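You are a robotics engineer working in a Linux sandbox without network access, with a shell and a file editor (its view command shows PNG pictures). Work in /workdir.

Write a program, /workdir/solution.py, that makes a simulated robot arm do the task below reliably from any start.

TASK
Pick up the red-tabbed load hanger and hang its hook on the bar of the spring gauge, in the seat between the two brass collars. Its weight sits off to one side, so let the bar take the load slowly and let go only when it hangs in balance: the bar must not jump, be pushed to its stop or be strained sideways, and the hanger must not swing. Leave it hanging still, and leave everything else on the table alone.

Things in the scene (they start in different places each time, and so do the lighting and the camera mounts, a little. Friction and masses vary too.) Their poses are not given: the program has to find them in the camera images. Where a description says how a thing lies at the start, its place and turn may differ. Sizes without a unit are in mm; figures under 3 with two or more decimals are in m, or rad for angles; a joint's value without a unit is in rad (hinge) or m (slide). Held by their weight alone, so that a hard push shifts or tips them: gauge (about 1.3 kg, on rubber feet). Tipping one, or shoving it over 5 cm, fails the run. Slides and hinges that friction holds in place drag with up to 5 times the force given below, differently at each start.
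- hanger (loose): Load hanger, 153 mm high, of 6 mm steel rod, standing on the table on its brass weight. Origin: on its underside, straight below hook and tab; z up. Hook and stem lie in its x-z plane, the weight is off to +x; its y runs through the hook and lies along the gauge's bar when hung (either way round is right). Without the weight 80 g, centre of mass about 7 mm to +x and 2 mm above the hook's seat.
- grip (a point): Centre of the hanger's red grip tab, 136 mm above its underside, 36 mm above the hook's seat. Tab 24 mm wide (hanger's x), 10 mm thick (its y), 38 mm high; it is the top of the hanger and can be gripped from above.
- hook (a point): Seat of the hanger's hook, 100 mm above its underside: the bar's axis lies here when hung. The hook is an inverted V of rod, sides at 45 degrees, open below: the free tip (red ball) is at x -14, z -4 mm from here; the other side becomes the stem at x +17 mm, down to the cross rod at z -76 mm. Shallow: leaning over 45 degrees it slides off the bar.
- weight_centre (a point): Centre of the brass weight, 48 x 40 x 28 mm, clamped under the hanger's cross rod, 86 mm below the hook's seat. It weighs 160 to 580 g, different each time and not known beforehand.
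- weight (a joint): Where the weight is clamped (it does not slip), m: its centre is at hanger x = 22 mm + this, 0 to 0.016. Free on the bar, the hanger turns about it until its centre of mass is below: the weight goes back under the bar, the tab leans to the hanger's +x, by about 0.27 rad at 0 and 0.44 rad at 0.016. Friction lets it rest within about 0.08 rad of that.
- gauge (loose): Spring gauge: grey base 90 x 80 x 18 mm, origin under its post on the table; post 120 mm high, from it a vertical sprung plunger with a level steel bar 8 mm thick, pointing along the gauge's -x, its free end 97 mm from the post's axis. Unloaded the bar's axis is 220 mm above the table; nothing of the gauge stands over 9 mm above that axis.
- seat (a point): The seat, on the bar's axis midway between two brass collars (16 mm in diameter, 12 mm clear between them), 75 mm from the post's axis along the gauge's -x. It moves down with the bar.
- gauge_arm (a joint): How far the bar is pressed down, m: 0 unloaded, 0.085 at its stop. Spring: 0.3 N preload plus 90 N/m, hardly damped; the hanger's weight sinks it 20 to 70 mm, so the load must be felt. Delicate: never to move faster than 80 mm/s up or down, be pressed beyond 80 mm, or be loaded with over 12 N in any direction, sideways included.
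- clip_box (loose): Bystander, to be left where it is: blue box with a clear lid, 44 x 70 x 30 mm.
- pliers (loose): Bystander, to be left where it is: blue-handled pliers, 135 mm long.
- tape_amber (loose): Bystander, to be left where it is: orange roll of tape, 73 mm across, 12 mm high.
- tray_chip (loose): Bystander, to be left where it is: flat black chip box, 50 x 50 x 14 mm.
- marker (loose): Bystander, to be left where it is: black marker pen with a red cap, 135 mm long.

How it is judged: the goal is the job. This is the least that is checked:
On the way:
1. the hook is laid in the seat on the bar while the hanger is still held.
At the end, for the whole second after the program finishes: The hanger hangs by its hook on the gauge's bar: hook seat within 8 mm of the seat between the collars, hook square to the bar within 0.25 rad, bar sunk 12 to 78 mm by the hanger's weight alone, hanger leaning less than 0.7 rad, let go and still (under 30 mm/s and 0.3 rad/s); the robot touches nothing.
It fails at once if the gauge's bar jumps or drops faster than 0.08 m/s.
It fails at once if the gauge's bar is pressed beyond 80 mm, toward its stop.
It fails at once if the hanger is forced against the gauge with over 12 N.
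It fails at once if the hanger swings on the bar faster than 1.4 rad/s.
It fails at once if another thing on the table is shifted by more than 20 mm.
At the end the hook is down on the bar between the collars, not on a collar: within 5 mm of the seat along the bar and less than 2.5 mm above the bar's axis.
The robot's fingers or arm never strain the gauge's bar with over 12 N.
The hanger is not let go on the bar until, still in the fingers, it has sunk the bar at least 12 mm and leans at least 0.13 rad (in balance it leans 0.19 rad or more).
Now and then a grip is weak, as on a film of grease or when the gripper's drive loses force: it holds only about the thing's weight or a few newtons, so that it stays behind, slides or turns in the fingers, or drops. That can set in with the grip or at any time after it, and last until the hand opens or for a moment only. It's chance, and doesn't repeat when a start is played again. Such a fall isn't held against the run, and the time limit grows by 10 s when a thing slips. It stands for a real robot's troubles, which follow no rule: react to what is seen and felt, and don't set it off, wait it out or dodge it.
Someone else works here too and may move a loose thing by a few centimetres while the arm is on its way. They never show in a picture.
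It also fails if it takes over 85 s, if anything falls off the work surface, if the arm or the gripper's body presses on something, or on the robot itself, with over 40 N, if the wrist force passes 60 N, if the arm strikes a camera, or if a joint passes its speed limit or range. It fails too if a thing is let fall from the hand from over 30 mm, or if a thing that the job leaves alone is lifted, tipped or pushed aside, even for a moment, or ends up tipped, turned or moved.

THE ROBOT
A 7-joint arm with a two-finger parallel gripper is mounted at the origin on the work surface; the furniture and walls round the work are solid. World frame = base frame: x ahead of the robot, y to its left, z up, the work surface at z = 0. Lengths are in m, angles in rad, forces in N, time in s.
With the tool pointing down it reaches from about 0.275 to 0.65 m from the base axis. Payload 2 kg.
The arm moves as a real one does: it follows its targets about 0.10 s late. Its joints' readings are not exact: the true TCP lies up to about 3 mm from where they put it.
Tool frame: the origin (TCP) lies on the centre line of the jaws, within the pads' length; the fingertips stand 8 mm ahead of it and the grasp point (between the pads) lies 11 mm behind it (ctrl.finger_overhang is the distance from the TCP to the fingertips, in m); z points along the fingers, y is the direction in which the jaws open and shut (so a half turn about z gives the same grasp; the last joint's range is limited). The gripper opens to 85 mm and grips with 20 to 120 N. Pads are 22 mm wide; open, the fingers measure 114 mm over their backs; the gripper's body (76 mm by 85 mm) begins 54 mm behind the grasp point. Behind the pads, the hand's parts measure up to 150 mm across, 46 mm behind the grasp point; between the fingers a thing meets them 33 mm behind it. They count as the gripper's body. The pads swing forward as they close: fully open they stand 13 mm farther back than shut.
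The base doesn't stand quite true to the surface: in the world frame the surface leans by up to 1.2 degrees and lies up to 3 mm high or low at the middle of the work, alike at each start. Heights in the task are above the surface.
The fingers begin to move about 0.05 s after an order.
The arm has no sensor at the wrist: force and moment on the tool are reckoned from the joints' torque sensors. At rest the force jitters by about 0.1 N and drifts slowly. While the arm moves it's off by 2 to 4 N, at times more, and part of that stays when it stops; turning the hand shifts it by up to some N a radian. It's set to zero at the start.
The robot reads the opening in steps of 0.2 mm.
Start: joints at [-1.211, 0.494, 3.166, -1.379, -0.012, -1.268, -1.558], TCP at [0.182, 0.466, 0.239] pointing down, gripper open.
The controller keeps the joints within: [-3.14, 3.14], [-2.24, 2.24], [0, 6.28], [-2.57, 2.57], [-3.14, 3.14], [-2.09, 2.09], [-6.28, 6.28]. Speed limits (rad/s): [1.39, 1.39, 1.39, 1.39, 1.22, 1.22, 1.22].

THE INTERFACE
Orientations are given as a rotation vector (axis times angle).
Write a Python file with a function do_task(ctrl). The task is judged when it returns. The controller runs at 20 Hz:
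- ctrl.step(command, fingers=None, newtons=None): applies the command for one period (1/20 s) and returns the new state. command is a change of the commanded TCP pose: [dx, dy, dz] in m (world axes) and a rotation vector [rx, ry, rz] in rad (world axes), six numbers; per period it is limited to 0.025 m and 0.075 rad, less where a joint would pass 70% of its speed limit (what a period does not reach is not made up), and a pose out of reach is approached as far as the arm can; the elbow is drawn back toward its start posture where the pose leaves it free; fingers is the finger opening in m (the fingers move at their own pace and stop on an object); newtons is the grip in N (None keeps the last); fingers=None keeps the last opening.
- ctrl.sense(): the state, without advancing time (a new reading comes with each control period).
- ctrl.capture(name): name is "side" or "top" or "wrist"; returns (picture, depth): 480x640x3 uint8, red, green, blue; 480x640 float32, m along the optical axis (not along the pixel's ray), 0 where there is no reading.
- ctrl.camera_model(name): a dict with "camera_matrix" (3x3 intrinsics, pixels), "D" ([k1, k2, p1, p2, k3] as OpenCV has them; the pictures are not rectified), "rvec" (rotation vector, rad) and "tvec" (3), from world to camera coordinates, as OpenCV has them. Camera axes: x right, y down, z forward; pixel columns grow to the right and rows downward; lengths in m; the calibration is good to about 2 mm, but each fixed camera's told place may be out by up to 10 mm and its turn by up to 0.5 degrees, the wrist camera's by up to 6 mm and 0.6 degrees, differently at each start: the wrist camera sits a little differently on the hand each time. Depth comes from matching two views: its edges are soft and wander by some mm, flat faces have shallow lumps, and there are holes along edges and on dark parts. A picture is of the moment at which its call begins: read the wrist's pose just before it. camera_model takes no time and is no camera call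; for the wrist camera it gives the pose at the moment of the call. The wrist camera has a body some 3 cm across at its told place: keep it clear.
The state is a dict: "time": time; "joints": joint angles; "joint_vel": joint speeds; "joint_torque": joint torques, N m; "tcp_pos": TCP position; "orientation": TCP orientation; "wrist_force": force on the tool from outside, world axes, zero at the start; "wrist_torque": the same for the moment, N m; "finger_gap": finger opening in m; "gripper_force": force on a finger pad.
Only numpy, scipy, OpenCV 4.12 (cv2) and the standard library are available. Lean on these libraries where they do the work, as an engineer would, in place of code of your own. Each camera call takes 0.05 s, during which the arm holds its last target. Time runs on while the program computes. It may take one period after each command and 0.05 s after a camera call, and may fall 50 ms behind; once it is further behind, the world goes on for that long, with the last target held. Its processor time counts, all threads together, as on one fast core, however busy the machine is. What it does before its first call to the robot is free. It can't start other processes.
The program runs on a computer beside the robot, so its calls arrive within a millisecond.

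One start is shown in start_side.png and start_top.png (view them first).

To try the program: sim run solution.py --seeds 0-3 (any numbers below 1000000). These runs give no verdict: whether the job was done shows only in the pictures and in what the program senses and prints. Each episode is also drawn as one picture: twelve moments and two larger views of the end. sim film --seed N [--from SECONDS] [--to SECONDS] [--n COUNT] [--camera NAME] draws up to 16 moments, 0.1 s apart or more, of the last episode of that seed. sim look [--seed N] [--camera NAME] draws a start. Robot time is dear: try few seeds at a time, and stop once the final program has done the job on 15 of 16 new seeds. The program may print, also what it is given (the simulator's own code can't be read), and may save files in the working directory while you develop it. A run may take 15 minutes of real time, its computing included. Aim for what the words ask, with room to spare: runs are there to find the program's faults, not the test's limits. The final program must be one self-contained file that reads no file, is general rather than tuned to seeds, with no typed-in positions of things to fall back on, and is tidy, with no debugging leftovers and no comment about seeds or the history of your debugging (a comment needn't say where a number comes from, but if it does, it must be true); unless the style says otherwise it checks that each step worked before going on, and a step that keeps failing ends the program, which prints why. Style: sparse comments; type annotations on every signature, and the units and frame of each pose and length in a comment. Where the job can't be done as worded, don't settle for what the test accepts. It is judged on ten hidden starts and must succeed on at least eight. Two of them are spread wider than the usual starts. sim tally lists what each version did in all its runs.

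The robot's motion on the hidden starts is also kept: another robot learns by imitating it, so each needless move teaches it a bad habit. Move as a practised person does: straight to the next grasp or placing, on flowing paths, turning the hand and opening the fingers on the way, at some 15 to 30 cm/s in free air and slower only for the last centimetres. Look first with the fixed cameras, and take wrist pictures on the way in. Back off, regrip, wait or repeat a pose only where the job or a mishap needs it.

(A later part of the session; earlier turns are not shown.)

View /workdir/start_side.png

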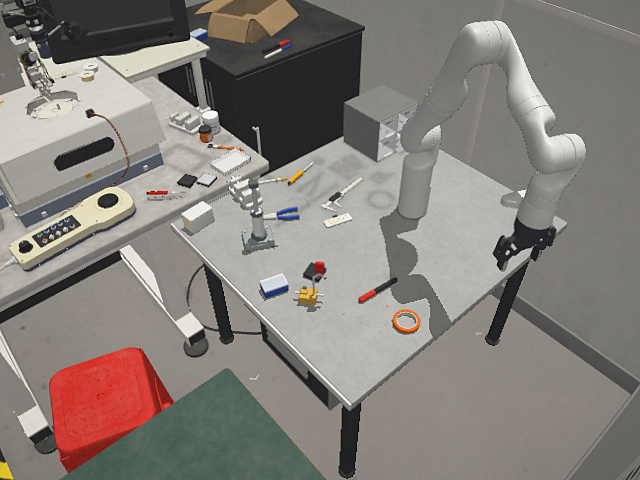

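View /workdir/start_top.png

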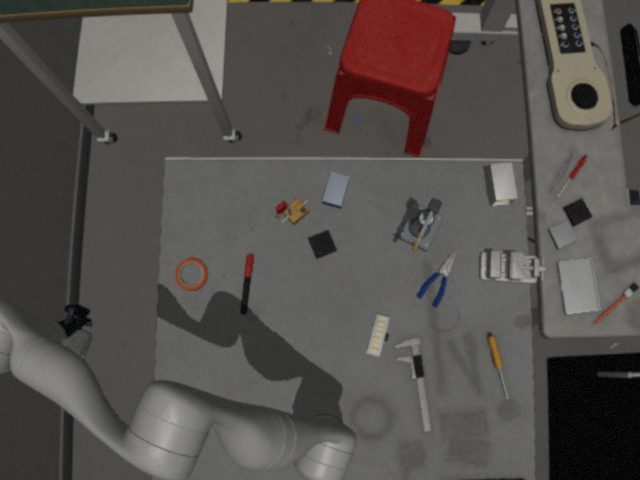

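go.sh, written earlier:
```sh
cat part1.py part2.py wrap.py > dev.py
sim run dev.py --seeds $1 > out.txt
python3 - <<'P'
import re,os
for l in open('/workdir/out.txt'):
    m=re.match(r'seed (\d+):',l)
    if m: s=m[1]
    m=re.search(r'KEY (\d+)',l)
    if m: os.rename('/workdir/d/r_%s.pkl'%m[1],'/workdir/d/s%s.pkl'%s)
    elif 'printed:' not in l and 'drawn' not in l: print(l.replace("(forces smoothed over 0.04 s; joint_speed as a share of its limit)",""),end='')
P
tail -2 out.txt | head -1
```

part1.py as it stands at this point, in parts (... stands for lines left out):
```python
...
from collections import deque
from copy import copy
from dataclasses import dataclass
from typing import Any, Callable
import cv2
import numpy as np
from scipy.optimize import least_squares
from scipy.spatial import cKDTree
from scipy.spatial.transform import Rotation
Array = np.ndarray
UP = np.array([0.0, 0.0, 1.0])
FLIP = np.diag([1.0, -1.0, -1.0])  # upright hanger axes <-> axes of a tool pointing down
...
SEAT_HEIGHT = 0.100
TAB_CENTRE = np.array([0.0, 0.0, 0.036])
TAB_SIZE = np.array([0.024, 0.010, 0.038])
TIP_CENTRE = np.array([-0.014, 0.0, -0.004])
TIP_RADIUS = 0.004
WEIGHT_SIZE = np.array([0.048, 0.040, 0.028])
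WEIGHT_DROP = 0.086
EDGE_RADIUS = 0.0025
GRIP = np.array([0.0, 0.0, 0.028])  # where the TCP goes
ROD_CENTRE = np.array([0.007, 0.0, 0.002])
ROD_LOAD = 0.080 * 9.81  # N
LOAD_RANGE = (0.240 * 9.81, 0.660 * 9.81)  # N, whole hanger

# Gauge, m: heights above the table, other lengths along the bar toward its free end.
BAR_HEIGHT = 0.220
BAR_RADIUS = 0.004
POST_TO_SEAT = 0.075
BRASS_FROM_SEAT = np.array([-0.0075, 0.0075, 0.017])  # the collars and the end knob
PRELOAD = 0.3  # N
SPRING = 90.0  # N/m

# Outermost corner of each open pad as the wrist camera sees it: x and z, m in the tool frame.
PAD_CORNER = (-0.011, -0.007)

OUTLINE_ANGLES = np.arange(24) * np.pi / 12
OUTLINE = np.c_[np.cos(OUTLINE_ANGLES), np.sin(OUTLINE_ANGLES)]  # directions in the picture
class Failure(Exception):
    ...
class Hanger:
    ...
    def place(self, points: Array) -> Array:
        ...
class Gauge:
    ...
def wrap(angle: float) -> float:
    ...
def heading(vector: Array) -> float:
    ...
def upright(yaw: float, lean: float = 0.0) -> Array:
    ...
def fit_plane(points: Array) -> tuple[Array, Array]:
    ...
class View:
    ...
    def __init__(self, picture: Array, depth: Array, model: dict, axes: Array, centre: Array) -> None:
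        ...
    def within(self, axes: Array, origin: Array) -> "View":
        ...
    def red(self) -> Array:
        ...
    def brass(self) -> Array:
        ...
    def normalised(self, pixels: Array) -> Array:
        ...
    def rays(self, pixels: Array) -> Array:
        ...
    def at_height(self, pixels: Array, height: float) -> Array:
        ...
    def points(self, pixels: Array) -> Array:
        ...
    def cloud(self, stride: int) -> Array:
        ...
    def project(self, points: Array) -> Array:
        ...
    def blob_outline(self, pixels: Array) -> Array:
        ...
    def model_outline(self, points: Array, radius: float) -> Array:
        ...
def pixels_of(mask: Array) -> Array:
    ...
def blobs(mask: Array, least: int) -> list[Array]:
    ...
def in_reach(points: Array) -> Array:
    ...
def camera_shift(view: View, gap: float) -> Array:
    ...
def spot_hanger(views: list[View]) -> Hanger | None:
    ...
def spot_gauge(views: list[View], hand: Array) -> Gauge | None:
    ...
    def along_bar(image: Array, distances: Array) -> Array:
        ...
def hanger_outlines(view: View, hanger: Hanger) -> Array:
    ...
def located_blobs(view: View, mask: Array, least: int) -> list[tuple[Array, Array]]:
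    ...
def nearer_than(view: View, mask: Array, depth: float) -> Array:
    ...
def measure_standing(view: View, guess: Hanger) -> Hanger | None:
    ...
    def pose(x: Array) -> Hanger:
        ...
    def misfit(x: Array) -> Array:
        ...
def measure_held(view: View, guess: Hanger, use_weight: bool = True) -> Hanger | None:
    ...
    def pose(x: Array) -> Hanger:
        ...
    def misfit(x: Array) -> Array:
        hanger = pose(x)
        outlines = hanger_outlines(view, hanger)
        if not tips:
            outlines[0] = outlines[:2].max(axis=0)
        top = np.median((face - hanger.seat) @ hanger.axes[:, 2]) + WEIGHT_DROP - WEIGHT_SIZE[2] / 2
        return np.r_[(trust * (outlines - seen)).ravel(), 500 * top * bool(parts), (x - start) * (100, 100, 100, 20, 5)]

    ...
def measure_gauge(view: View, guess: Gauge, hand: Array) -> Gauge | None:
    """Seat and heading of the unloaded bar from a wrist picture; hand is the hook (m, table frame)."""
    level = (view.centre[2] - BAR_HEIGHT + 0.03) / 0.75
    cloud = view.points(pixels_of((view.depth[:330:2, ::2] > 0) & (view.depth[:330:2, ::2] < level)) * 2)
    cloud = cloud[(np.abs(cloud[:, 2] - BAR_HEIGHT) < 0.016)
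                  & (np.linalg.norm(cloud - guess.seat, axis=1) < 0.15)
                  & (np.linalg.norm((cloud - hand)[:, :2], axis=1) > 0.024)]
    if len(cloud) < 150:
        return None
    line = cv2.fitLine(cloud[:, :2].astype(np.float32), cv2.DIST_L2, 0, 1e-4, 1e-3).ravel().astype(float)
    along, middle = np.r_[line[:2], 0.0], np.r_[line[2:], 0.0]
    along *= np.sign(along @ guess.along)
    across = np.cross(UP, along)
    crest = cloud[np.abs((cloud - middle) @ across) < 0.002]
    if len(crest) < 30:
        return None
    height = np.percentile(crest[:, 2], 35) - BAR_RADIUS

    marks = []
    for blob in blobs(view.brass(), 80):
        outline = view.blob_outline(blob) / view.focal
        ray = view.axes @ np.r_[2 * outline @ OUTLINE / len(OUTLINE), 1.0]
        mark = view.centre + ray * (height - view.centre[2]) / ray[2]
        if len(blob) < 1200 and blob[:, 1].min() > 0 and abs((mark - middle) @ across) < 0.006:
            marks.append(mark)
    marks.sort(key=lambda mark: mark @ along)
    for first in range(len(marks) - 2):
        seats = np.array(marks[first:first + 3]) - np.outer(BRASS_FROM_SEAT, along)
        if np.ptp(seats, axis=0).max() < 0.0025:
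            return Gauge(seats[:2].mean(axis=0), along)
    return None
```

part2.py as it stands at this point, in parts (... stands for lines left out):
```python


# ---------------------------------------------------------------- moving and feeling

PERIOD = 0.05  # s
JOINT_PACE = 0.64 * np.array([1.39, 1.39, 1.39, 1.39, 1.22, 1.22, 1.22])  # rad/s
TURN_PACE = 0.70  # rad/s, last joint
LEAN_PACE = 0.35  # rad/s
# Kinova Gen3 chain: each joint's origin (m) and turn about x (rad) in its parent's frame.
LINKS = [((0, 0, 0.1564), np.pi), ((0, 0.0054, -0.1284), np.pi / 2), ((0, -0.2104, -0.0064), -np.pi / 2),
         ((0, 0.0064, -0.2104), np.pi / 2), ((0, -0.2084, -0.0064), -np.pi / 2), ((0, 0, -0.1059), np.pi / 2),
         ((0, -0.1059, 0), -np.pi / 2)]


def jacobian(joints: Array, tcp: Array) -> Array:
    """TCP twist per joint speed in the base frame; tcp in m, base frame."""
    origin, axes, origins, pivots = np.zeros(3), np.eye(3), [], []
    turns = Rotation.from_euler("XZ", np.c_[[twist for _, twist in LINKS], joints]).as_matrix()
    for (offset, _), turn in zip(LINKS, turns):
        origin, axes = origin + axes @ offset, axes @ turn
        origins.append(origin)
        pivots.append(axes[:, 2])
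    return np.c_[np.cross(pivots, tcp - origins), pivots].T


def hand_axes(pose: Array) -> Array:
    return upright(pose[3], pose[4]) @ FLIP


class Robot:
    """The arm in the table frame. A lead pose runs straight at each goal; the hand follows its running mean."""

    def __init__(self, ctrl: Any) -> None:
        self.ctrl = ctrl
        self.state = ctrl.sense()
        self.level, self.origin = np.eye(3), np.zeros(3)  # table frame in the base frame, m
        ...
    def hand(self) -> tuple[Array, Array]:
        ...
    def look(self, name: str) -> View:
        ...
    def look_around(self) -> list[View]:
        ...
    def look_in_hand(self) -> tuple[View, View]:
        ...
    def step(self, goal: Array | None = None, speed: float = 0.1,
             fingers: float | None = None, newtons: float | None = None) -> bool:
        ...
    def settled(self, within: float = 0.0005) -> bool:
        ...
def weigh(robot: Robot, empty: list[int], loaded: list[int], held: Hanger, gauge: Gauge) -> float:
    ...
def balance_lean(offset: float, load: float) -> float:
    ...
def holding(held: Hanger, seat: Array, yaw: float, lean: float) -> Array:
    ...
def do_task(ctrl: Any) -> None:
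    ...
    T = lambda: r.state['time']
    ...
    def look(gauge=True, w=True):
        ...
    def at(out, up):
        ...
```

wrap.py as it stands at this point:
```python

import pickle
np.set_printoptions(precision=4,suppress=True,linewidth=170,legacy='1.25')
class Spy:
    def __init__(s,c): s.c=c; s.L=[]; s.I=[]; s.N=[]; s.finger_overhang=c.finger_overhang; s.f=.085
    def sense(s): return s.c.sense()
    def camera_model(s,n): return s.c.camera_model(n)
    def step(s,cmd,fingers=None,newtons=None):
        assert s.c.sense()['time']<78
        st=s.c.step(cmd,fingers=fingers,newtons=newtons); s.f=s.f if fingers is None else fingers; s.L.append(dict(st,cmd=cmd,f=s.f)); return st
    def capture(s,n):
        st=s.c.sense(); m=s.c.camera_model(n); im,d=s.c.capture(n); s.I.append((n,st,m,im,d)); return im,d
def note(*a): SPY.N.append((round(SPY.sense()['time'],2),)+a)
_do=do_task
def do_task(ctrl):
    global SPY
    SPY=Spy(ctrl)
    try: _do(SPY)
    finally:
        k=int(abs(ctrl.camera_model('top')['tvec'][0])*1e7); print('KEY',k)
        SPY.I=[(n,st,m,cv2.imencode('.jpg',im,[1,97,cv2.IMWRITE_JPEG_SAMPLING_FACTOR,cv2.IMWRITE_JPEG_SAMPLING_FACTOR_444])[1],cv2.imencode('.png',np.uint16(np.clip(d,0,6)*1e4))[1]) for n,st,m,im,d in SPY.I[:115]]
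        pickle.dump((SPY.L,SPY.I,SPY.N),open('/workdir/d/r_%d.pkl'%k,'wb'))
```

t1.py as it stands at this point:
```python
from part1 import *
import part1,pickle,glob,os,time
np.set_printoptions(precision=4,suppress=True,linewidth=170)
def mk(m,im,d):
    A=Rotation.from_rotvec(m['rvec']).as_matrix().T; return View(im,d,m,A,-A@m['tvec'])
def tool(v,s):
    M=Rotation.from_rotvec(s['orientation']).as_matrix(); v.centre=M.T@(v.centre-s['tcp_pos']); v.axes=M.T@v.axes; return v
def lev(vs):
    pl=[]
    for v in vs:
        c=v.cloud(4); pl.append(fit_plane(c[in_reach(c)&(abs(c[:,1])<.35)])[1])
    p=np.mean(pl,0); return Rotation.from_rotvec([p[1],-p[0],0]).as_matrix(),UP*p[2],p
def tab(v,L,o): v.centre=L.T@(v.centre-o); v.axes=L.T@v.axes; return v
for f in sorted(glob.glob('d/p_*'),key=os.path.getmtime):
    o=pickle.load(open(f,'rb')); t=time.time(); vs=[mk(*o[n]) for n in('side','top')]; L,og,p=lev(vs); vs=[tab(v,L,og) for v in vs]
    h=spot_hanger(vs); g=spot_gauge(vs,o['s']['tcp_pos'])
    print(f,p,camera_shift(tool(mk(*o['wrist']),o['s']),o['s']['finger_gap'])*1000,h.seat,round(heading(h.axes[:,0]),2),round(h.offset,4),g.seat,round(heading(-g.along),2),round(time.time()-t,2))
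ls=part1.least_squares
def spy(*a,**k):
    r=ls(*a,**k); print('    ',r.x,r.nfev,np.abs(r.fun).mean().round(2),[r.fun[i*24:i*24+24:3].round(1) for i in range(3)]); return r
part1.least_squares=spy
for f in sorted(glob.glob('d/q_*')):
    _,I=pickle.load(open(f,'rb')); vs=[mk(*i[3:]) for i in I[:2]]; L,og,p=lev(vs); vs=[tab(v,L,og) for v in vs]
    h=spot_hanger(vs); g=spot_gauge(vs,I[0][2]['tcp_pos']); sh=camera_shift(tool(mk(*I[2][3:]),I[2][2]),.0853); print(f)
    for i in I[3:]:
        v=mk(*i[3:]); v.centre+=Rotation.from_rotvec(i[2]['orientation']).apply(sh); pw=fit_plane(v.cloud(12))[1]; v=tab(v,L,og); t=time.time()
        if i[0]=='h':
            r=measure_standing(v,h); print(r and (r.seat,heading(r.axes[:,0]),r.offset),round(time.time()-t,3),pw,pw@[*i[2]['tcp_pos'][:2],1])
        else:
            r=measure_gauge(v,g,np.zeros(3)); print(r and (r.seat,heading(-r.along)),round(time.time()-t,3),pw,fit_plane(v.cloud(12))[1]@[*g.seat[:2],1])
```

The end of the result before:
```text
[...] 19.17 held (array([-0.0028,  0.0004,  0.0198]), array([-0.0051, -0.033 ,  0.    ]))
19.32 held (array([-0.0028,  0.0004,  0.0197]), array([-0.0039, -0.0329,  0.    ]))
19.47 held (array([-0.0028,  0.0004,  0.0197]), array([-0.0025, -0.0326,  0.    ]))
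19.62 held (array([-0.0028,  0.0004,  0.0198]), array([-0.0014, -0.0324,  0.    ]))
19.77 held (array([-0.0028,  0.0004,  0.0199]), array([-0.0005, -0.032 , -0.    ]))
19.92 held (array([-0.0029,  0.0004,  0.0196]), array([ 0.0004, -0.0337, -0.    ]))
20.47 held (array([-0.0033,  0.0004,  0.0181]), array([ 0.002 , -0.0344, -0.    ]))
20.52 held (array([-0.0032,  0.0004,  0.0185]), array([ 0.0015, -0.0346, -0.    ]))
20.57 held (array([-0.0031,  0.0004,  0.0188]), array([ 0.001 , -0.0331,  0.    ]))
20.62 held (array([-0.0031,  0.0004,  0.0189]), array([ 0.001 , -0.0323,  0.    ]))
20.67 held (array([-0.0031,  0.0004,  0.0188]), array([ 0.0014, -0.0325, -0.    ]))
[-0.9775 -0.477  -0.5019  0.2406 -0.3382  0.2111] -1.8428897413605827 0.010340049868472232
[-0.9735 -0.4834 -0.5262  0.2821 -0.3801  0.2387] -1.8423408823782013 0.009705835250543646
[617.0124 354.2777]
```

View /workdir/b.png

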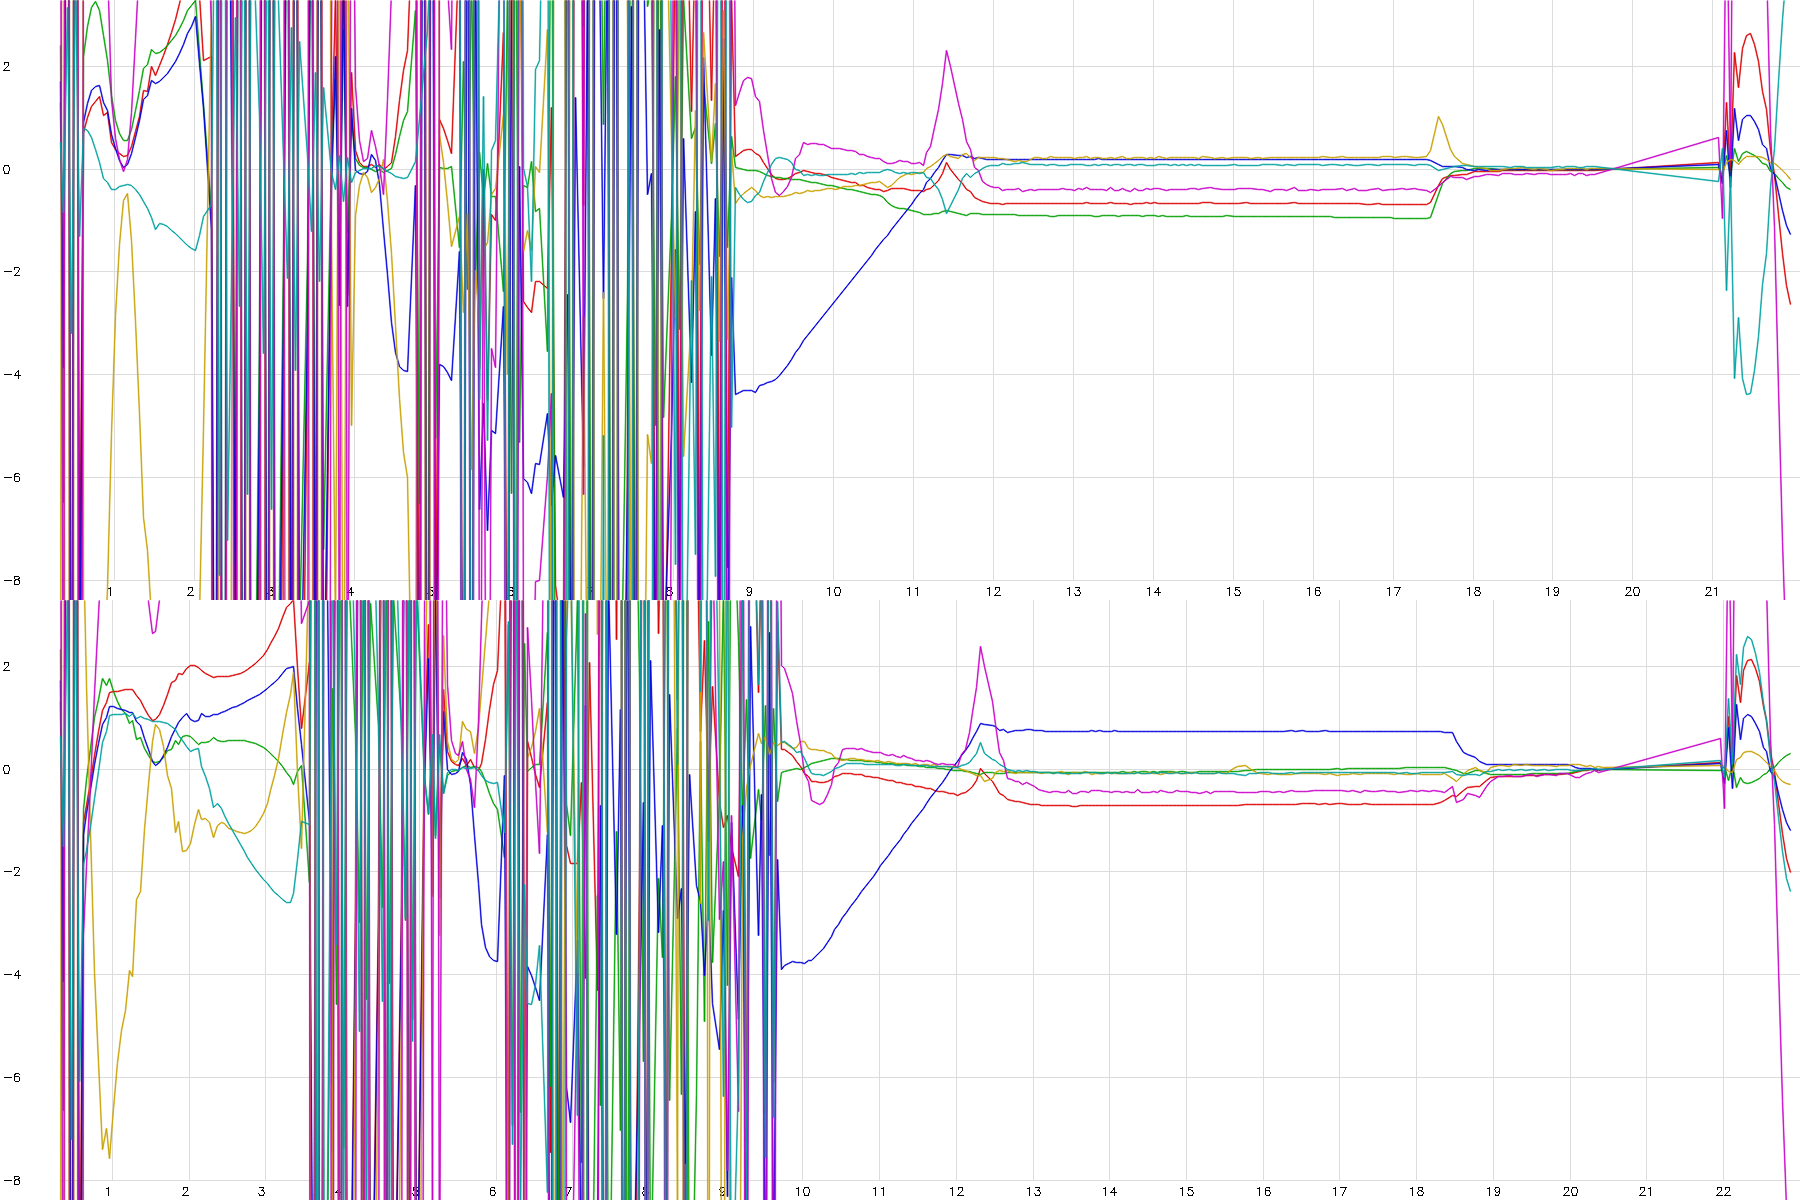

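```bash
cd /workdir; python3 - <<'E'
s=open('part1.py').read()
s=s.replace('''ROD_LOAD = 0.080 * 9.81  # N
LOAD_RANGE = (0.240 * 9.81, 0.660 * 9.81)  # N, whole hanger
''','''ROD_SHARE = 0.22  # of the hanger's mass, mid-range; the balance lean hardly depends on it
''').replace("PRELOAD = 0.3  # N\n","")
s=s.replace("""        return np.r_[(trust * (outlines - seen)).ravel(), 500 * top * bool(parts), (x - start) * (100, 100, 100, 20, 5)]""","""        stay = (x - start) * (100, 100, 100, 20, 5 if parts else 200)
        return np.r_[(trust * (outlines - seen)).ravel(), 500 * top * bool(parts), stay]""")
s=s.replace('''    line = cv2.fitLine(cloud[:, :2].astype(np.float32), cv2.DIST_L2, 0, 1e-4, 1e-3).ravel().astype(float)
    along, middle = np.r_[line[:2], 0.0], np.r_[line[2:], 0.0]
    along *= np.sign(along @ guess.along)
''','''
    def centre_line(points: Array) -> tuple[Array, Array]:
        line = cv2.fitLine(points[:, :2].astype(np.float32), cv2.DIST_L2, 0, 1e-4, 1e-3).ravel().astype(float)
        return np.r_[line[:2], 0.0] * np.sign(line[:2] @ guess.along[:2]), np.r_[line[2:], 0.0]

    along, middle = centre_line(cloud)
''').replace('''            return Gauge(seats[:2].mean(axis=0), along)
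    return None
''','''            seat = seats[:2].mean(axis=0)
            bar = cloud[(cloud - seat) @ along > -0.055]
            return Gauge(seat, centre_line(bar)[0] if len(bar) > 100 else along)
    return None


def head_top(view: View, seat: Array, along: Array) -> Array | None:
    """Top centre of the plunger's head, looked for behind this seat; all m, table frame."""
    cloud = view.cloud(3)
    offset = cloud - (seat - POST_TO_SEAT * along)
    near = cloud[(np.linalg.norm(offset[:, :2], axis=1) < 0.03) & (np.abs(offset[:, 2] - HEAD_RISE) < 0.012)]
    if len(near) < 100:
        return None
    return near[near[:, 2] > np.percentile(near[:, 2], 75) - 0.0025].mean(axis=0)


def tab_near(view: View, place: Array) -> Array | None:
    """Pixel of the tab's centre, if the tab is at this place (m, table frame)."""
    reds = located_blobs(view, nearer_than(view, view.red(), view.centre[2] - 0.06), 300)
    tabs = [blob for blob, at in reds if np.linalg.norm(at - place) < 0.03]
    return max(tabs, key=len).mean(axis=0) if tabs else None
''').replace("POST_TO_SEAT = 0.075\n","POST_TO_SEAT = 0.075\nHEAD_RISE = 0.009  # top of the plunger's head above the bar's axis\n")
open('part1.py','w').write(s)

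s=open('part2.py').read()
s=s[:s.index("class Robot")].replace("0.64 *","0.60 *")
s=s.replace('''

def jacobian''','''
JOINT_STIFFNESS = np.array([850.0] * 4 + [490.0] * 3)  # N m/rad, scaled against the gauge's spring
LAG = np.array([0.95, 0.62, 0.27, 0.05, -0.02, -0.028])  # measured share of each recent command still to be made
SHOULDER_HEIGHT = 0.285  # m
WRIST_TO_TCP = 0.322  # m
EASY_REACH = 0.700  # m, shoulder to wrist


def jacobian''',1).replace("]\n\nJOINT_STIFF","]\nJOINT_STIFF")
s+='''def drawn_in(pose: Array) -> Array:
    """The hand pose moved toward the base as far as needed to keep the elbow bent."""
    limit = np.sqrt(EASY_REACH ** 2 - (pose[2] + WRIST_TO_TCP - SHOULDER_HEIGHT) ** 2)
    return np.r_[pose[:2] * min(1.0, limit / np.linalg.norm(pose[:2])), pose[2:]]


class Robot:
    """The arm in the table frame. A lead pose runs straight at each goal; the hand follows its running mean."""

    def __init__(self, ctrl: Any) -> None:
        self.ctrl = ctrl
        self.state = ctrl.sense()
        self.level, self.origin = np.eye(3), np.zeros(3)  # table frame in the base frame, m
        self.shift = np.zeros(3)  # wrist camera's mounting error, m, tool frame
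        self.shift = camera_shift(self.look_in_hand()[0], self.state["finger_gap"])
        views = self.look_around()
        clouds = [view.cloud(4) for view in views]
        plane = np.mean([fit_plane(cloud[in_reach(cloud)])[1] for cloud in clouds], axis=0)
        self.level, self.origin = Rotation.from_rotvec([plane[1], -plane[0], 0.0]).as_matrix(), plane[2] * UP
        self.first_views = [view.within(self.level, self.origin) for view in views]

        self.sent_axes, self.sent_tcp = self.hand()
        self.lead = np.r_[self.sent_tcp, heading(self.sent_axes[:, 0]), 0.0]
        self.trail = deque([self.lead] * 10, maxlen=10)
        self.commands = deque([np.zeros(6)] * len(LAG), maxlen=len(LAG))  # newest first, base frame
        self.clock = ctrl.sense()["time"]

    def hand(self) -> tuple[Array, Array]:
        """Measured tool axes and TCP (m), table frame."""
        axes = Rotation.from_rotvec(self.state["orientation"]).as_matrix()
        return self.level.T @ axes, (self.state["tcp_pos"] - self.origin) @ self.level

    def look(self, name: str) -> View:
        self.state = self.ctrl.sense()
        model = self.ctrl.camera_model(name)
        axes = Rotation.from_rotvec(np.ravel(model["rvec"])).as_matrix().T
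        centre = -axes @ np.ravel(model["tvec"])
        if name == "wrist":
            centre += Rotation.from_rotvec(self.state["orientation"]).apply(self.shift)
        return View(*self.ctrl.capture(name), model, axes, centre).within(self.level, self.origin)

    def look_around(self) -> list[View]:
        return [self.look("side"), self.look("top")]

    def look_in_hand(self) -> tuple[View, View]:
        """One wrist picture, in the tool frame and in the table frame."""
        view = self.look("wrist")
        return view.within(*self.hand()), view

    def step(self, goal: Array | None = None, speed: float = 0.1,
             fingers: float | None = None, newtons: float | None = None) -> bool:
        """One period toward a hand pose at this speed (m/s); True once the lead pose is there."""
        goal = self.lead if goal is None else goal
        before = self.ctrl.sense()
        if before["time"] > TIME_LIMIT:
            raise Failure("out of time")
        for _ in range(2 if before["time"] - self.clock > PERIOD / 2 else 1):  # make up for a picture
            way = goal - self.lead
            turn = way[3] - wrap(heading(goal) - heading(self.lead))
            needed = max(np.linalg.norm(way[:3]) / speed, abs(turn) / TURN_PACE, abs(way[4]) / LEAN_PACE, PERIOD)
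            self.lead = self.lead + way * PERIOD / needed
            self.trail.append(self.lead)
        pose = np.average(self.trail, axis=0, weights=np.hanning(len(self.trail) + 4)[2:-2])
        shift = pose[:3] - self.sent_tcp
        spin = Rotation.from_matrix(hand_axes(pose) @ self.sent_axes.T).as_rotvec()
        command = np.r_[self.level @ shift, self.level @ spin]

        # The controller drops whatever passes its limits, which would spoil load(): stay within them.
        joint_steps = np.linalg.lstsq(jacobian(before["joints"], before["tcp_pos"]), command, rcond=None)[0]
        share = 1 / max(1.0, np.max(np.abs(joint_steps) / (JOINT_PACE * PERIOD)),
                        np.linalg.norm(shift) / 0.024, np.linalg.norm(spin) / 0.072)
        self.commands.appendleft(share * command)
        self.state = self.ctrl.step(self.commands[0], fingers=fingers, newtons=newtons)
        self.clock = self.state["time"]
        self.sent_tcp = self.sent_tcp + share * shift
        self.sent_axes = Rotation.from_rotvec(share * spin).as_matrix() @ self.sent_axes
        return needed <= PERIOD

    def move(self, goal: Array, speed: float, fingers: float | None = None) -> None:
        """Run the lead pose to a hand pose at this speed (m/s); the hand flows on into the next move."""
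        while not self.step(goal, speed, fingers):
            pass

    def arrived(self) -> bool:
        return bool(np.abs(self.commands[0]).max() < 5e-4 and np.linalg.norm(self.sent_tcp - self.lead[:3]) < 5e-4)

    def settle(self) -> None:
        while not self.arrived():
            self.step()

    def tare(self) -> None:
        """Take the present pose as the commanded one; the arm must be at rest and unloaded."""
        self.sent_axes, self.sent_tcp = self.hand()

    def load(self) -> Array:
        """Force on the hand (N, table frame), from how far the servos give way.

        In slow motion this is far finer than the wrist force, which is off by newtons.
        """
        axes, tcp = self.hand()
        spin = Rotation.from_matrix(axes @ self.sent_axes.T).as_rotvec()
        give = np.r_[self.level @ (tcp - self.sent_tcp), self.level @ spin] + LAG @ np.array(self.commands)
        arm = jacobian(self.state["joints"], self.state["tcp_pos"])
        return np.linalg.solve(arm / JOINT_STIFFNESS @ arm.T, give)[:3] @ self.level


# ---------------------------------------------------------------- the job

OPEN = 0.085  # m, finger gap
GRIP_FORCE = 80.0  # N
FREE_SPEED = 0.25  # m/s
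HOVER_HEIGHT = 0.25  # m, TCP above the table
OVER_GAUGE = 0.28  # m, TCP above the table
OVER_TAB = 0.05  # m, TCP above its place in the grasp
ATTEMPTS = 4


class Slipped(Failure):
    """The hanger is still in the fingers, but not as it was gripped."""


class Lost(Failure):
    """The hanger is not in the fingers, and its place is uncertain."""


class Missed(Failure):
    """The hook did not come down in the seat."""


def balance_lean(offset: float) -> float:
    """Lean (rad) that puts the centre of mass under the seat, with the weight at this hanger x (m)."""
    centre = ROD_SHARE * ROD_CENTRE + (1 - ROD_SHARE) * np.array([offset, 0.0, -WEIGHT_DROP])
    return float(np.arctan2(centre[0], -centre[2]))


def pitch_in_hand(held: Hanger) -> float:
    up = FLIP @ held.axes[:, 2]
    return float(np.arctan2(up[0], up[2]))


def raised(pose: Array, height: float) -> Array:
    """A hand pose this much higher (m)."""
    return pose + (0.0, 0.0, height, 0.0, 0.0)


class Job:
    def __init__(self, ctrl: Any) -> None:
        self.robot = robot = Robot(ctrl)
        views = robot.first_views
        for _ in range(ATTEMPTS):
            hanger, gauge = spot_hanger(views), spot_gauge(views, robot.hand()[1])
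            if hanger and gauge:
                break
            views = robot.look_around()
        else:
            raise Failure(f"the fixed cameras do not show the {'gauge' if hanger else 'hanger'}")
        self.standing, self.gauge = hanger, gauge
        self.held = Hanger(FLIP @ -GRIP, FLIP, hanger.offset)
        self.gauge_seen = -np.inf  # s, when the wrist camera last measured it

    def run(self) -> None:
        for attempt in range(ATTEMPTS):
            try:
                self.reach()
                self.grasp()
                self.carry()
                self.hang()
                break
            except (Slipped, Lost) as trouble:
                if attempt == ATTEMPTS - 1:
                    raise
                print(f"Trying again: {trouble}.")
                self.recover()
        self.let_go()

    def outward(self) -> Array:
        """Level unit vector square to the bar, toward the side on which the hanger stood."""
        across = np.cross(UP, self.gauge.along)
        return across if across @ (self.standing.seat - self.gauge.seat) > 0 else -across

    def grasp_pose(self) -> Array:
        """Hand pose on the tab, with the hook's open side toward the wrist camera and the least turning overall."""
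        lead, tcp = self.robot.lead, self.standing.place(GRIP)
        unturned = lead[3] + wrap(heading(tcp) - heading(lead))
        first = wrap(heading(self.standing.axes[:, 0]) - unturned)
        second = wrap(heading(self.outward()) - unturned - first) - wrap(heading(self.gauge.seat) - heading(tcp))
        last_joint = self.robot.state["joints"][6] - first - second
        if abs(last_joint) > 5.9:
            first += 2 * np.pi * np.sign(last_joint)
        return np.r_[tcp, unturned + first, 0.0]

    def holding_pose(self, seat: Array, yaw: float, lean: float) -> Array:
        """Hand pose that gives the held hanger this seat (m, table frame), heading and lean."""
        now = self.robot.lead[3]
        pose = np.r_[seat, now + wrap(yaw - now), lean - pitch_in_hand(self.held)]
        pose[:3] -= hand_axes(pose) @ self.held.seat
        return pose

    def by_bar(self, out: float, up: float) -> Array:
        """Hand pose with the hanger at its balance lean and its hook this far (m) beside and above the seat."""
        seat = self.gauge.seat + out * self.outward() + up * UP
        return self.holding_pose(seat, heading(self.outward()), balance_lean(self.held.offset))

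    def hook(self) -> Array:
        """The held hook's seat, m, table frame."""
        axes, tcp = self.robot.hand()
        return tcp + axes @ self.held.seat

    def gripping(self) -> bool:
        return self.robot.state["finger_gap"] > 0.004

    def travel(self, goal: Array) -> None:
        """Take the empty hand to a hand pose, rising over the gauge if it is in the way."""
        line = np.linspace(self.robot.lead, goal, 40)
        middle = self.gauge.seat - 0.03 * self.gauge.along
        near = line[np.linalg.norm(line[:, :2] - middle[:2], axis=1) < 0.17]
        for pose in [*near[:1], *near[-1:]]:
            self.robot.move(drawn_in(raised(pose, max(0.0, OVER_GAUGE - pose[2]))), FREE_SPEED, OPEN)
        self.robot.move(goal, FREE_SPEED, OPEN)

    def reach(self) -> None:
        """Bring the open fingers round the tab, following it with the wrist camera."""
        robot, goal = self.robot, self.grasp_pose()
        if np.linalg.norm((goal - robot.lead)[:2]) > 0.03:
            self.travel(drawn_in(raised(goal, HOVER_HEIGHT - goal[2])))
        blind, wait, there = 0, 2, False
        while True:
            wait -= 1
            if wait == 0 or there:
                wait, seen = 5, measure_standing(robot.look("wrist"), self.standing)
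                blind = 0 if seen else blind + 1
                if blind > 4:
                    raise Lost("the wrist camera does not show the hanger standing")
                if seen:
                    self.standing = seen
                    goal = np.r_[seen.place(GRIP), goal[3] + wrap(heading(seen.axes[:, 0]) - goal[3]), 0.0]
                    if there and np.linalg.norm((goal - robot.lead)[:3]) < 0.002:
                        return
            way = goal - robot.lead
            aligned = np.linalg.norm(way[:2]) < 0.008 and abs(way[3]) < 0.2
            if way[2] < -OVER_TAB - 0.002 or (blind and way[2] < 0.002 - OVER_TAB):
                target, speed = raised(goal, OVER_TAB), 0.15
            elif aligned:
                target, speed = goal, 0.08
            elif way[2] > 0.002 - OVER_TAB:
                target, speed = raised(robot.lead, way[2] + OVER_TAB), 0.15
            else:
                target, speed = raised(goal, OVER_TAB), 0.10
            there = robot.step(target, speed, OPEN) and target is goal and robot.arrived()

    def grasp(self) -> None:
        robot = self.robot
        for period in range(30):
            robot.step(fingers=0.0, newtons=GRIP_FORCE)
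            if period == 6:  # at rest by now, and the pads are not yet on the tab
                robot.tare()
            if robot.state["gripper_force"] > GRIP_FORCE / 2:
                break
        self.held = Hanger(FLIP @ -GRIP, FLIP, self.standing.offset)
        if not 0.007 < robot.state["finger_gap"] < 0.013 or robot.state["gripper_force"] < GRIP_FORCE / 4:
            raise Slipped("the fingers did not close firmly on the tab")

    def check_grip(self, view: View) -> None:
        """Follow the hanger in the fingers in a tool-frame view; raise if it has slipped."""
        clear = (self.hook() - self.gauge.seat) @ self.outward() > 0.05  # the collars do not hide the weight
        seen = measure_held(view, self.held, clear) or measure_held(self.robot.look_in_hand()[0], self.held, False)
        if not seen or np.linalg.norm(seen.place(GRIP)) > 0.006 or abs(pitch_in_hand(seen)) > 0.08:
            self.held = seen or self.held
            raise Slipped("the hanger moved in the fingers")
        if clear or np.linalg.norm(seen.seat - self.held.seat) > 0.002:
            self.held = seen

    def bring(self, goal: Callable[[], Array], speed: float, every: int) -> None:
        """Move the hanger toward a hand pose at this speed (m/s), looking every so many periods."""
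        robot, periods = self.robot, 0
        while not robot.step(goal(), speed):
            if not self.gripping():
                raise Lost("the hanger left the fingers")
            periods += 1
            if periods % every == 0:
                self.watch()

    def watch(self) -> None:
        in_hand, view = self.robot.look_in_hand()
        if gauge := measure_gauge(view, self.gauge, self.hook()):
            self.gauge, self.gauge_seen = gauge, self.robot.clock
        self.check_grip(in_hand)

    def carry(self) -> None:
        lifted = drawn_in(raised(self.robot.lead, 0.06))
        self.bring(lambda: lifted, 0.12, 9)
        self.bring(lambda: self.by_bar(0.09, 0.022), FREE_SPEED, 12)

    def hang(self) -> None:
        """Lay the hook in the seat and lower it until the bar carries the hanger."""
        for attempt in range(ATTEMPTS):
            try:
                self.hook_on()
                self.hand_over_load()
                return
            except Missed as trouble:
                print(f"Lifting the hook clear: {trouble}.")
                self.back_off()
                if attempt == ATTEMPTS - 1:
                    raise

    def hook_on(self) -> None:
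        self.bring(lambda: self.by_bar(0.045, 0.022), 0.10, 4)
        if self.robot.clock - self.gauge_seen > 0.5:
            self.watch()
        if self.robot.clock - self.gauge_seen > 0.5:
            raise Missed("the wrist camera does not show the collars")
        self.bring(lambda: self.by_bar(0.007, 0.021), 0.06, 4)
        self.bring(lambda: self.by_bar(0.001, 0.003), 0.04, 4)
        self.robot.move(self.by_bar(0.0, -0.003), 0.015)

    def hand_over_load(self) -> None:
        """Sink with the bar, yielding sideways, until the hand feels nothing."""
        robot = self.robot
        start = self.by_bar(0.0, 0.0)
        frame = np.array([self.outward(), self.gauge.along, UP])
        least, most = np.array([-0.005, -0.003, -0.074]), np.array([0.005, 0.003, -0.003])  # m from start, in frame
        aims: deque[Array] = deque(maxlen=3)
        calm = 0
        for _ in range(140):
            force = robot.load()
            if np.linalg.norm(force[:2]) > 4.0:
                raise Missed("the hanger pushes the bar sideways")
            sink = start[2] - robot.hand()[1][2]
            if -force[2] + SPRING * sink > 8.0:
                raise Missed("the bar is not taking the load")
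            calm = calm + 1 if abs(force[2]) < 0.06 and np.linalg.norm(force[:2]) < 0.15 else 0
            if calm == 3 or not self.gripping():
                break
            aims.append(robot.sent_tcp + force * (0.0005, 0.0005, 1 / SPRING) - start[:3])
            goal = start + np.r_[np.clip(frame @ np.mean(aims, axis=0), least, most) @ frame, 0.0, 0.0]
            robot.step(goal, np.clip(3 * abs(goal[2] - robot.lead[2]), 0.008, 0.032))
        if np.linalg.norm(force * (0.3, 0.3, 1.0)) > 0.25 and self.gripping():
            raise Missed("the hanger does not come to balance")
        if self.gripping():
            self.check_seated()

    def check_seated(self) -> None:
        in_hand, view = self.robot.look_in_hand()
        self.held = measure_held(in_hand, self.held, False) or self.held
        head = head_top(view, self.hook(), self.gauge.along)
        if head is None:
            raise Missed("the bar did not sink with the hook")
        error = self.hook() - (head + POST_TO_SEAT * self.gauge.along - HEAD_RISE * UP)
        if abs(error @ self.gauge.along) > 0.006 or abs(error[2]) > 0.006:
            raise Missed("the hook is not down between the collars")

    def back_off(self) -> None:
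        """Lift the hook off the bar and draw it out sideways, then look for the gauge afresh."""
        if (self.hook() - self.gauge.seat) @ self.outward() < 0.012:
            self.robot.move(self.by_bar(0.001, 0.003), 0.03)
            self.robot.move(self.by_bar(0.007, 0.022), 0.04)
        self.robot.move(self.by_bar(0.09, 0.022), 0.10)
        self.robot.settle()
        gauge = measure_gauge(self.robot.look("wrist"), self.gauge, self.hook())
        self.gauge = gauge or spot_gauge(self.robot.look_around(), self.robot.hand()[1]) or self.gauge

    def recover(self) -> None:
        """Get the hanger standing free on the table, with the open hand above it."""
        robot = self.robot
        if self.gripping():
            self.put_back()
        if self.gripping():
            for _ in range(12):
                robot.step(fingers=OPEN)
            return
        self.find_again()

    def put_back(self) -> None:
        """Stand the hanger where it stood; stop short if it falls on the way."""
        robot = self.robot
        down = self.holding_pose(self.standing.seat, heading(self.standing.axes[:, 0]), 0.0)
        legs = [(raised(down, 0.015), 0.12)]
        if np.linalg.norm((robot.lead - down)[:2]) > 0.03:
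            legs.insert(0, (drawn_in(raised(down, 0.06)), 0.2))
        if (self.hook() - self.gauge.seat) @ self.outward() < 0.09:
            legs.insert(0, (self.by_bar(0.09, 0.025), 0.10))
        for goal, speed in legs:
            while self.gripping() and not robot.step(goal, speed):
                pass
        self.held = measure_held(robot.look_in_hand()[0], self.held) or self.held
        down = self.holding_pose(self.standing.seat, heading(self.standing.axes[:, 0]), 0.0)
        while self.gripping() and not (robot.step(down, 0.04) and robot.arrived()):
            pass

    def find_again(self) -> None:
        robot = self.robot
        robot.move(drawn_in(np.r_[robot.hand()[1][:2], OVER_GAUGE, robot.lead[3], 0.0]), 0.15, OPEN)
        robot.settle()
        below = Hanger(np.r_[robot.lead[:2], SEAT_HEIGHT], self.standing.axes, self.standing.offset)
        seen = measure_standing(robot.look("wrist"), below) or spot_hanger(robot.look_around())
        if not seen:
            raise Failure("the hanger is no longer standing on the table")
        self.standing = seen

    def let_go(self) -> None:
        """Ease the grip so that the pads brake any last motion, draw back, and see that it hangs still."""
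        robot = self.robot
        axes, tcp = robot.hand()
        tab = tcp + axes @ self.held.place(TAB_CENTRE)
        gap, slack = robot.state["finger_gap"], 0
        while slack < 3 and gap < 0.013:
            squeeze = robot.state["gripper_force"]
            slack = slack + 1 if squeeze < 0.5 else 0
            gap += 0.00012 if squeeze > 30 else 0.00005
            robot.step(fingers=gap)
        for _ in range(4):
            robot.step(fingers=0.04)
        robot.move(robot.lead - np.r_[0.06 * axes[:, 2], 0.0, 0.0], 0.15)
        robot.settle()
        pixels: deque[Array] = deque(maxlen=3)
        for _ in range(150):
            pixel = tab_near(robot.look("wrist"), tab)
            if pixel is None:
                raise Failure("the hanger is not on the bar after letting go")
            pixels.append(pixel)
            if len(pixels) == 3 and np.ptp(pixels, axis=0).max() < 0.5:
                return
            robot.step()
        raise Failure("the hanger keeps swinging")


def do_task(ctrl: Any) -> None:
    try:
        Job(ctrl).run()
        print("The hanger hangs still on the bar.")
    except Failure as reason:
        print(f"Stopped: {reason}.")
'''
s=s.replace("PERIOD = 0.05  # s\n","PERIOD = 0.05  # s\nTIME_LIMIT = 84.0  # s\n")
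open('part2.py','w').write(s)
s=open('wrap.py').read()
s=s.replace("_do=do_task",'''def spyf(name,fmt):
    f=globals()[name]
    def g(*a,**k):
        r=f(*a,**k); note(name,None if r is None else fmt(r,*a)); return r
    globals()[name]=g
spyf('measure_standing',lambda m,*a:(m.seat,heading(m.axes[:,0]),m.offset))
spyf('spot_hanger',lambda m,*a:(m.seat,heading(m.axes[:,0]),m.offset))
spyf('measure_held',lambda m,*a:(m.seat,pitch_in_hand(m),a[2:]))
spyf('measure_gauge',lambda m,*a:(m.seat,heading(-m.along)))
spyf('spot_gauge',lambda m,*a:(m.seat,heading(-m.along)))
spyf('head_top',lambda m,v,s,al:np.array([al,np.cross(UP,al),UP])@(s-(m+POST_TO_SEAT*al-HEAD_RISE*UP))*1e3)
spyf('tab_near',lambda m,*a:m)
_ld=Robot.load
def ld(s): f=_ld(s); note('load',f,s.hand()[1]); return f
Robot.load=ld
_lg=Job.let_go
def lg(s):
    r=s.robot; note('letgo',(s.gauge.seat[2]-s.hook()[2])*1e3,r.lead[4]+pitch_in_hand(s.held)); note('cal',r.level,r.origin,r.shift); ax,tcp=r.hand()
    h=Hanger(s.hook(),ax@s.held.axes,s.held.offset); note('hung',h.seat,h.axes,h.offset)
    _lg(s); note('zero',_ld(r))
Job.let_go=lg
_do=do_task''').replace("        assert s.c.sense()['time']<78\n","")
open('wrap.py','w').write(s)
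E
cat > sm.py <<'E'
import pickle,sys
from part1 import *
np.set_printoptions(precision=2,suppress=True,linewidth=170,legacy='1.25')
def view(i,cal):
    n,s,m,im,d=i; A=Rotation.from_rotvec(m['rvec']).as_matrix().T; c=-A@m['tvec']
    if n=='wrist': c=c+Rotation.from_rotvec(s['orientation']).apply(cal[2])
    return View(cv2.imdecode(im,1),np.float32(cv2.imdecode(d,-1))*1e-4,m,A,c).within(*cal[:2])
if __name__=='__main__':
  T=[]
  for s in range(int(sys.argv[1]),int(sys.argv[2])+1):
    try:
        L,I,N=pickle.load(open('d/s%s.pkl'%s,'rb')); G=lambda k:[n for n in N if n[1]==k]; ok=lambda k:[n[2] for n in G(k) if n[2] is not None]
        im=cv2.resize(cv2.imdecode(I[-1][3],1)[180:340,245:405,::-1],None,fx=2,fy=2); cv2.putText(im,str(s),(5,20),0,.7,(255,255,0),2); T.append(im)
        a,b=ok('spot_hanger')[0],ok('measure_standing')[0]; c,d=ok('spot_gauge')[0],ok('measure_gauge')[-1]; ld=G('load')
        print(s,'coarse %.0f %.2f %.0f %.2f'%(np.linalg.norm(a[0]-b[0])*1e3,wrap(a[1]-b[1]),np.linalg.norm(c[0]-d[0])*1e3,wrap(c[1]-d[1])),'st %d/%d g %d'%(len(ok('measure_standing')),len(G('measure_standing')),len(ok('measure_gauge'))),'W %.1f lat %.1f n %d'%(ld[0][2][2],max(np.linalg.norm(l[2][:2]) for l in ld),len(ld)),'head',ok('head_top')[-1],'sink %.1f lean %.2f'%G('letgo')[0][2:],'zero',G('zero')[0][2],'T',G('zero')[0][0],end=' ')
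        v=view(I[-1],G('cal')[0][2:]); h=Hanger(*G('hung')[0][2:]); o=hanger_outlines(v,h); px=ok('tab_near')
        tb=min(blobs(v.red(),300),key=lambda b:np.linalg.norm(b.mean(0)-px[-1])); print('tabpx',(v.blob_outline(tb)-o[0])@OUTLINE/12,len(px),np.ptp(px,axis=0).max().round(2))
    except Exception as e: print(s,'ERR',repr(e))
  T+=[T[0]*0]*(-len(T)%4); cv2.imwrite('a.png',np.vstack([np.hstack(T[i:i+4]) for i in range(0,len(T),4)]))
E
bash go.sh 0-5; python3 sm.py 0 5
```

View /workdir/a.png

```text
seed 0: ran (60.88 s, 0.48 s of it while the program computed)
  peaks : {'wrist_N': 6.91, 'joint_speed': 0.58}
    Lifting the hook clear: the hook is not down between the collars.
    Lifting the hook clear: the hook is not down between the collars.
    Lifting the hook clear: the hook is not down between the collars.
    Lifting the hook clear: the hook is not down between the collars.
    Stopped: the hook is not down between the collars.
seed 1: ran (19.77 s, 0.33 s of it while the program computed)
  peaks : {'wrist_N': 6.84, 'joint_speed': 0.52}
    The hanger hangs still on the bar.
seed 2: ran (31.74 s, 0.44 s of it while the program computed)
  peaks : {'wrist_N': 5.86, 'joint_speed': 0.56}; upsets: ['hanger was moved 19 mm at 2.4 s']
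    Lifting the hook clear: the hanger does not come to balance.
    The hanger hangs still on the bar.
seed 3: ran (23.93 s, 0.33 s of it while the program computed)
  peaks : {'wrist_N': 5.67, 'joint_speed': 0.69}; upsets: ['hanger was moved 25 mm at 4.5 s']
    Lifting the hook clear: the wrist camera does not show the collars.
    The hanger hangs still on the bar.
seed 4: ran (30.87 s, 0.38 s of it while the program computed)
  peaks : {'wrist_N': 7.3, 'joint_speed': 0.6}
    Lifting the hook clear: the hanger does not come to balance.
    The hanger hangs still on the bar.
seed 5: ran (21.24 s, 0.34 s of it while the program computed)
  peaks : {'wrist_N': 6.33, 'joint_speed': 0.63}
    Lifting the hook clear: the wrist camera does not show the collars.
    The hanger hangs still on the bar.
6 run
seed 5 drawn, picture: /workdir/pics/film_21_5.png
0 ERR IndexError('list index out of range')
1 coarse 8 -0.03 7 0.01 st 6/6 g 3 W -5.6 lat 0.6 n 140 head [-0.25 -0.65 -4.66] sink 59.0 lean 0.28 zero [-0.42  0.08 -0.03] T 18.27 tabpx [-0.74 -1.25] 4 0.67
2 coarse 17 -0.08 19 0.05 st 10/11 g 8 W -5.0 lat 0.7 n 217 head [-0.92  0.43 -4.86] sink 50.7 lean 0.39 zero [-0.25 -0.11 -0.11] T 30.12 tabpx [ 0.26 -1.05] 5 1.14
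3 coarse 30 0.01 8 -0.08 st 7/7 g 5 W -4.1 lat 0.5 n 140 head [-1.78 -0.39  5.92] sink 37.8 lean 0.29 zero [-0.5  -0.52 -0.56] T 22.41 tabpx [ 2.25 -1.28] 5 1.03
4 coarse 12 0.01 14 0.14 st 7/7 g 7 W -6.5 lat 1.3 n 227 head [-1.36  2.23 -4.12] sink 65.9 lean 0.37 zero [-0.88  0.1  -0.24] T 29.32 tabpx [-0.48 -6.53] 4 0.76
5 coarse 7 0.02 4 -0.14 st 6/6 g 4 W -5.4 lat 1.1 n 104 head [-2.4  -4.31 -5.28] sink 55.1 lean 0.44 zero [ 0.08 -0.18  0.1 ] T 19.73 tabpx [-0.07 -0.48] 5 1.6
```

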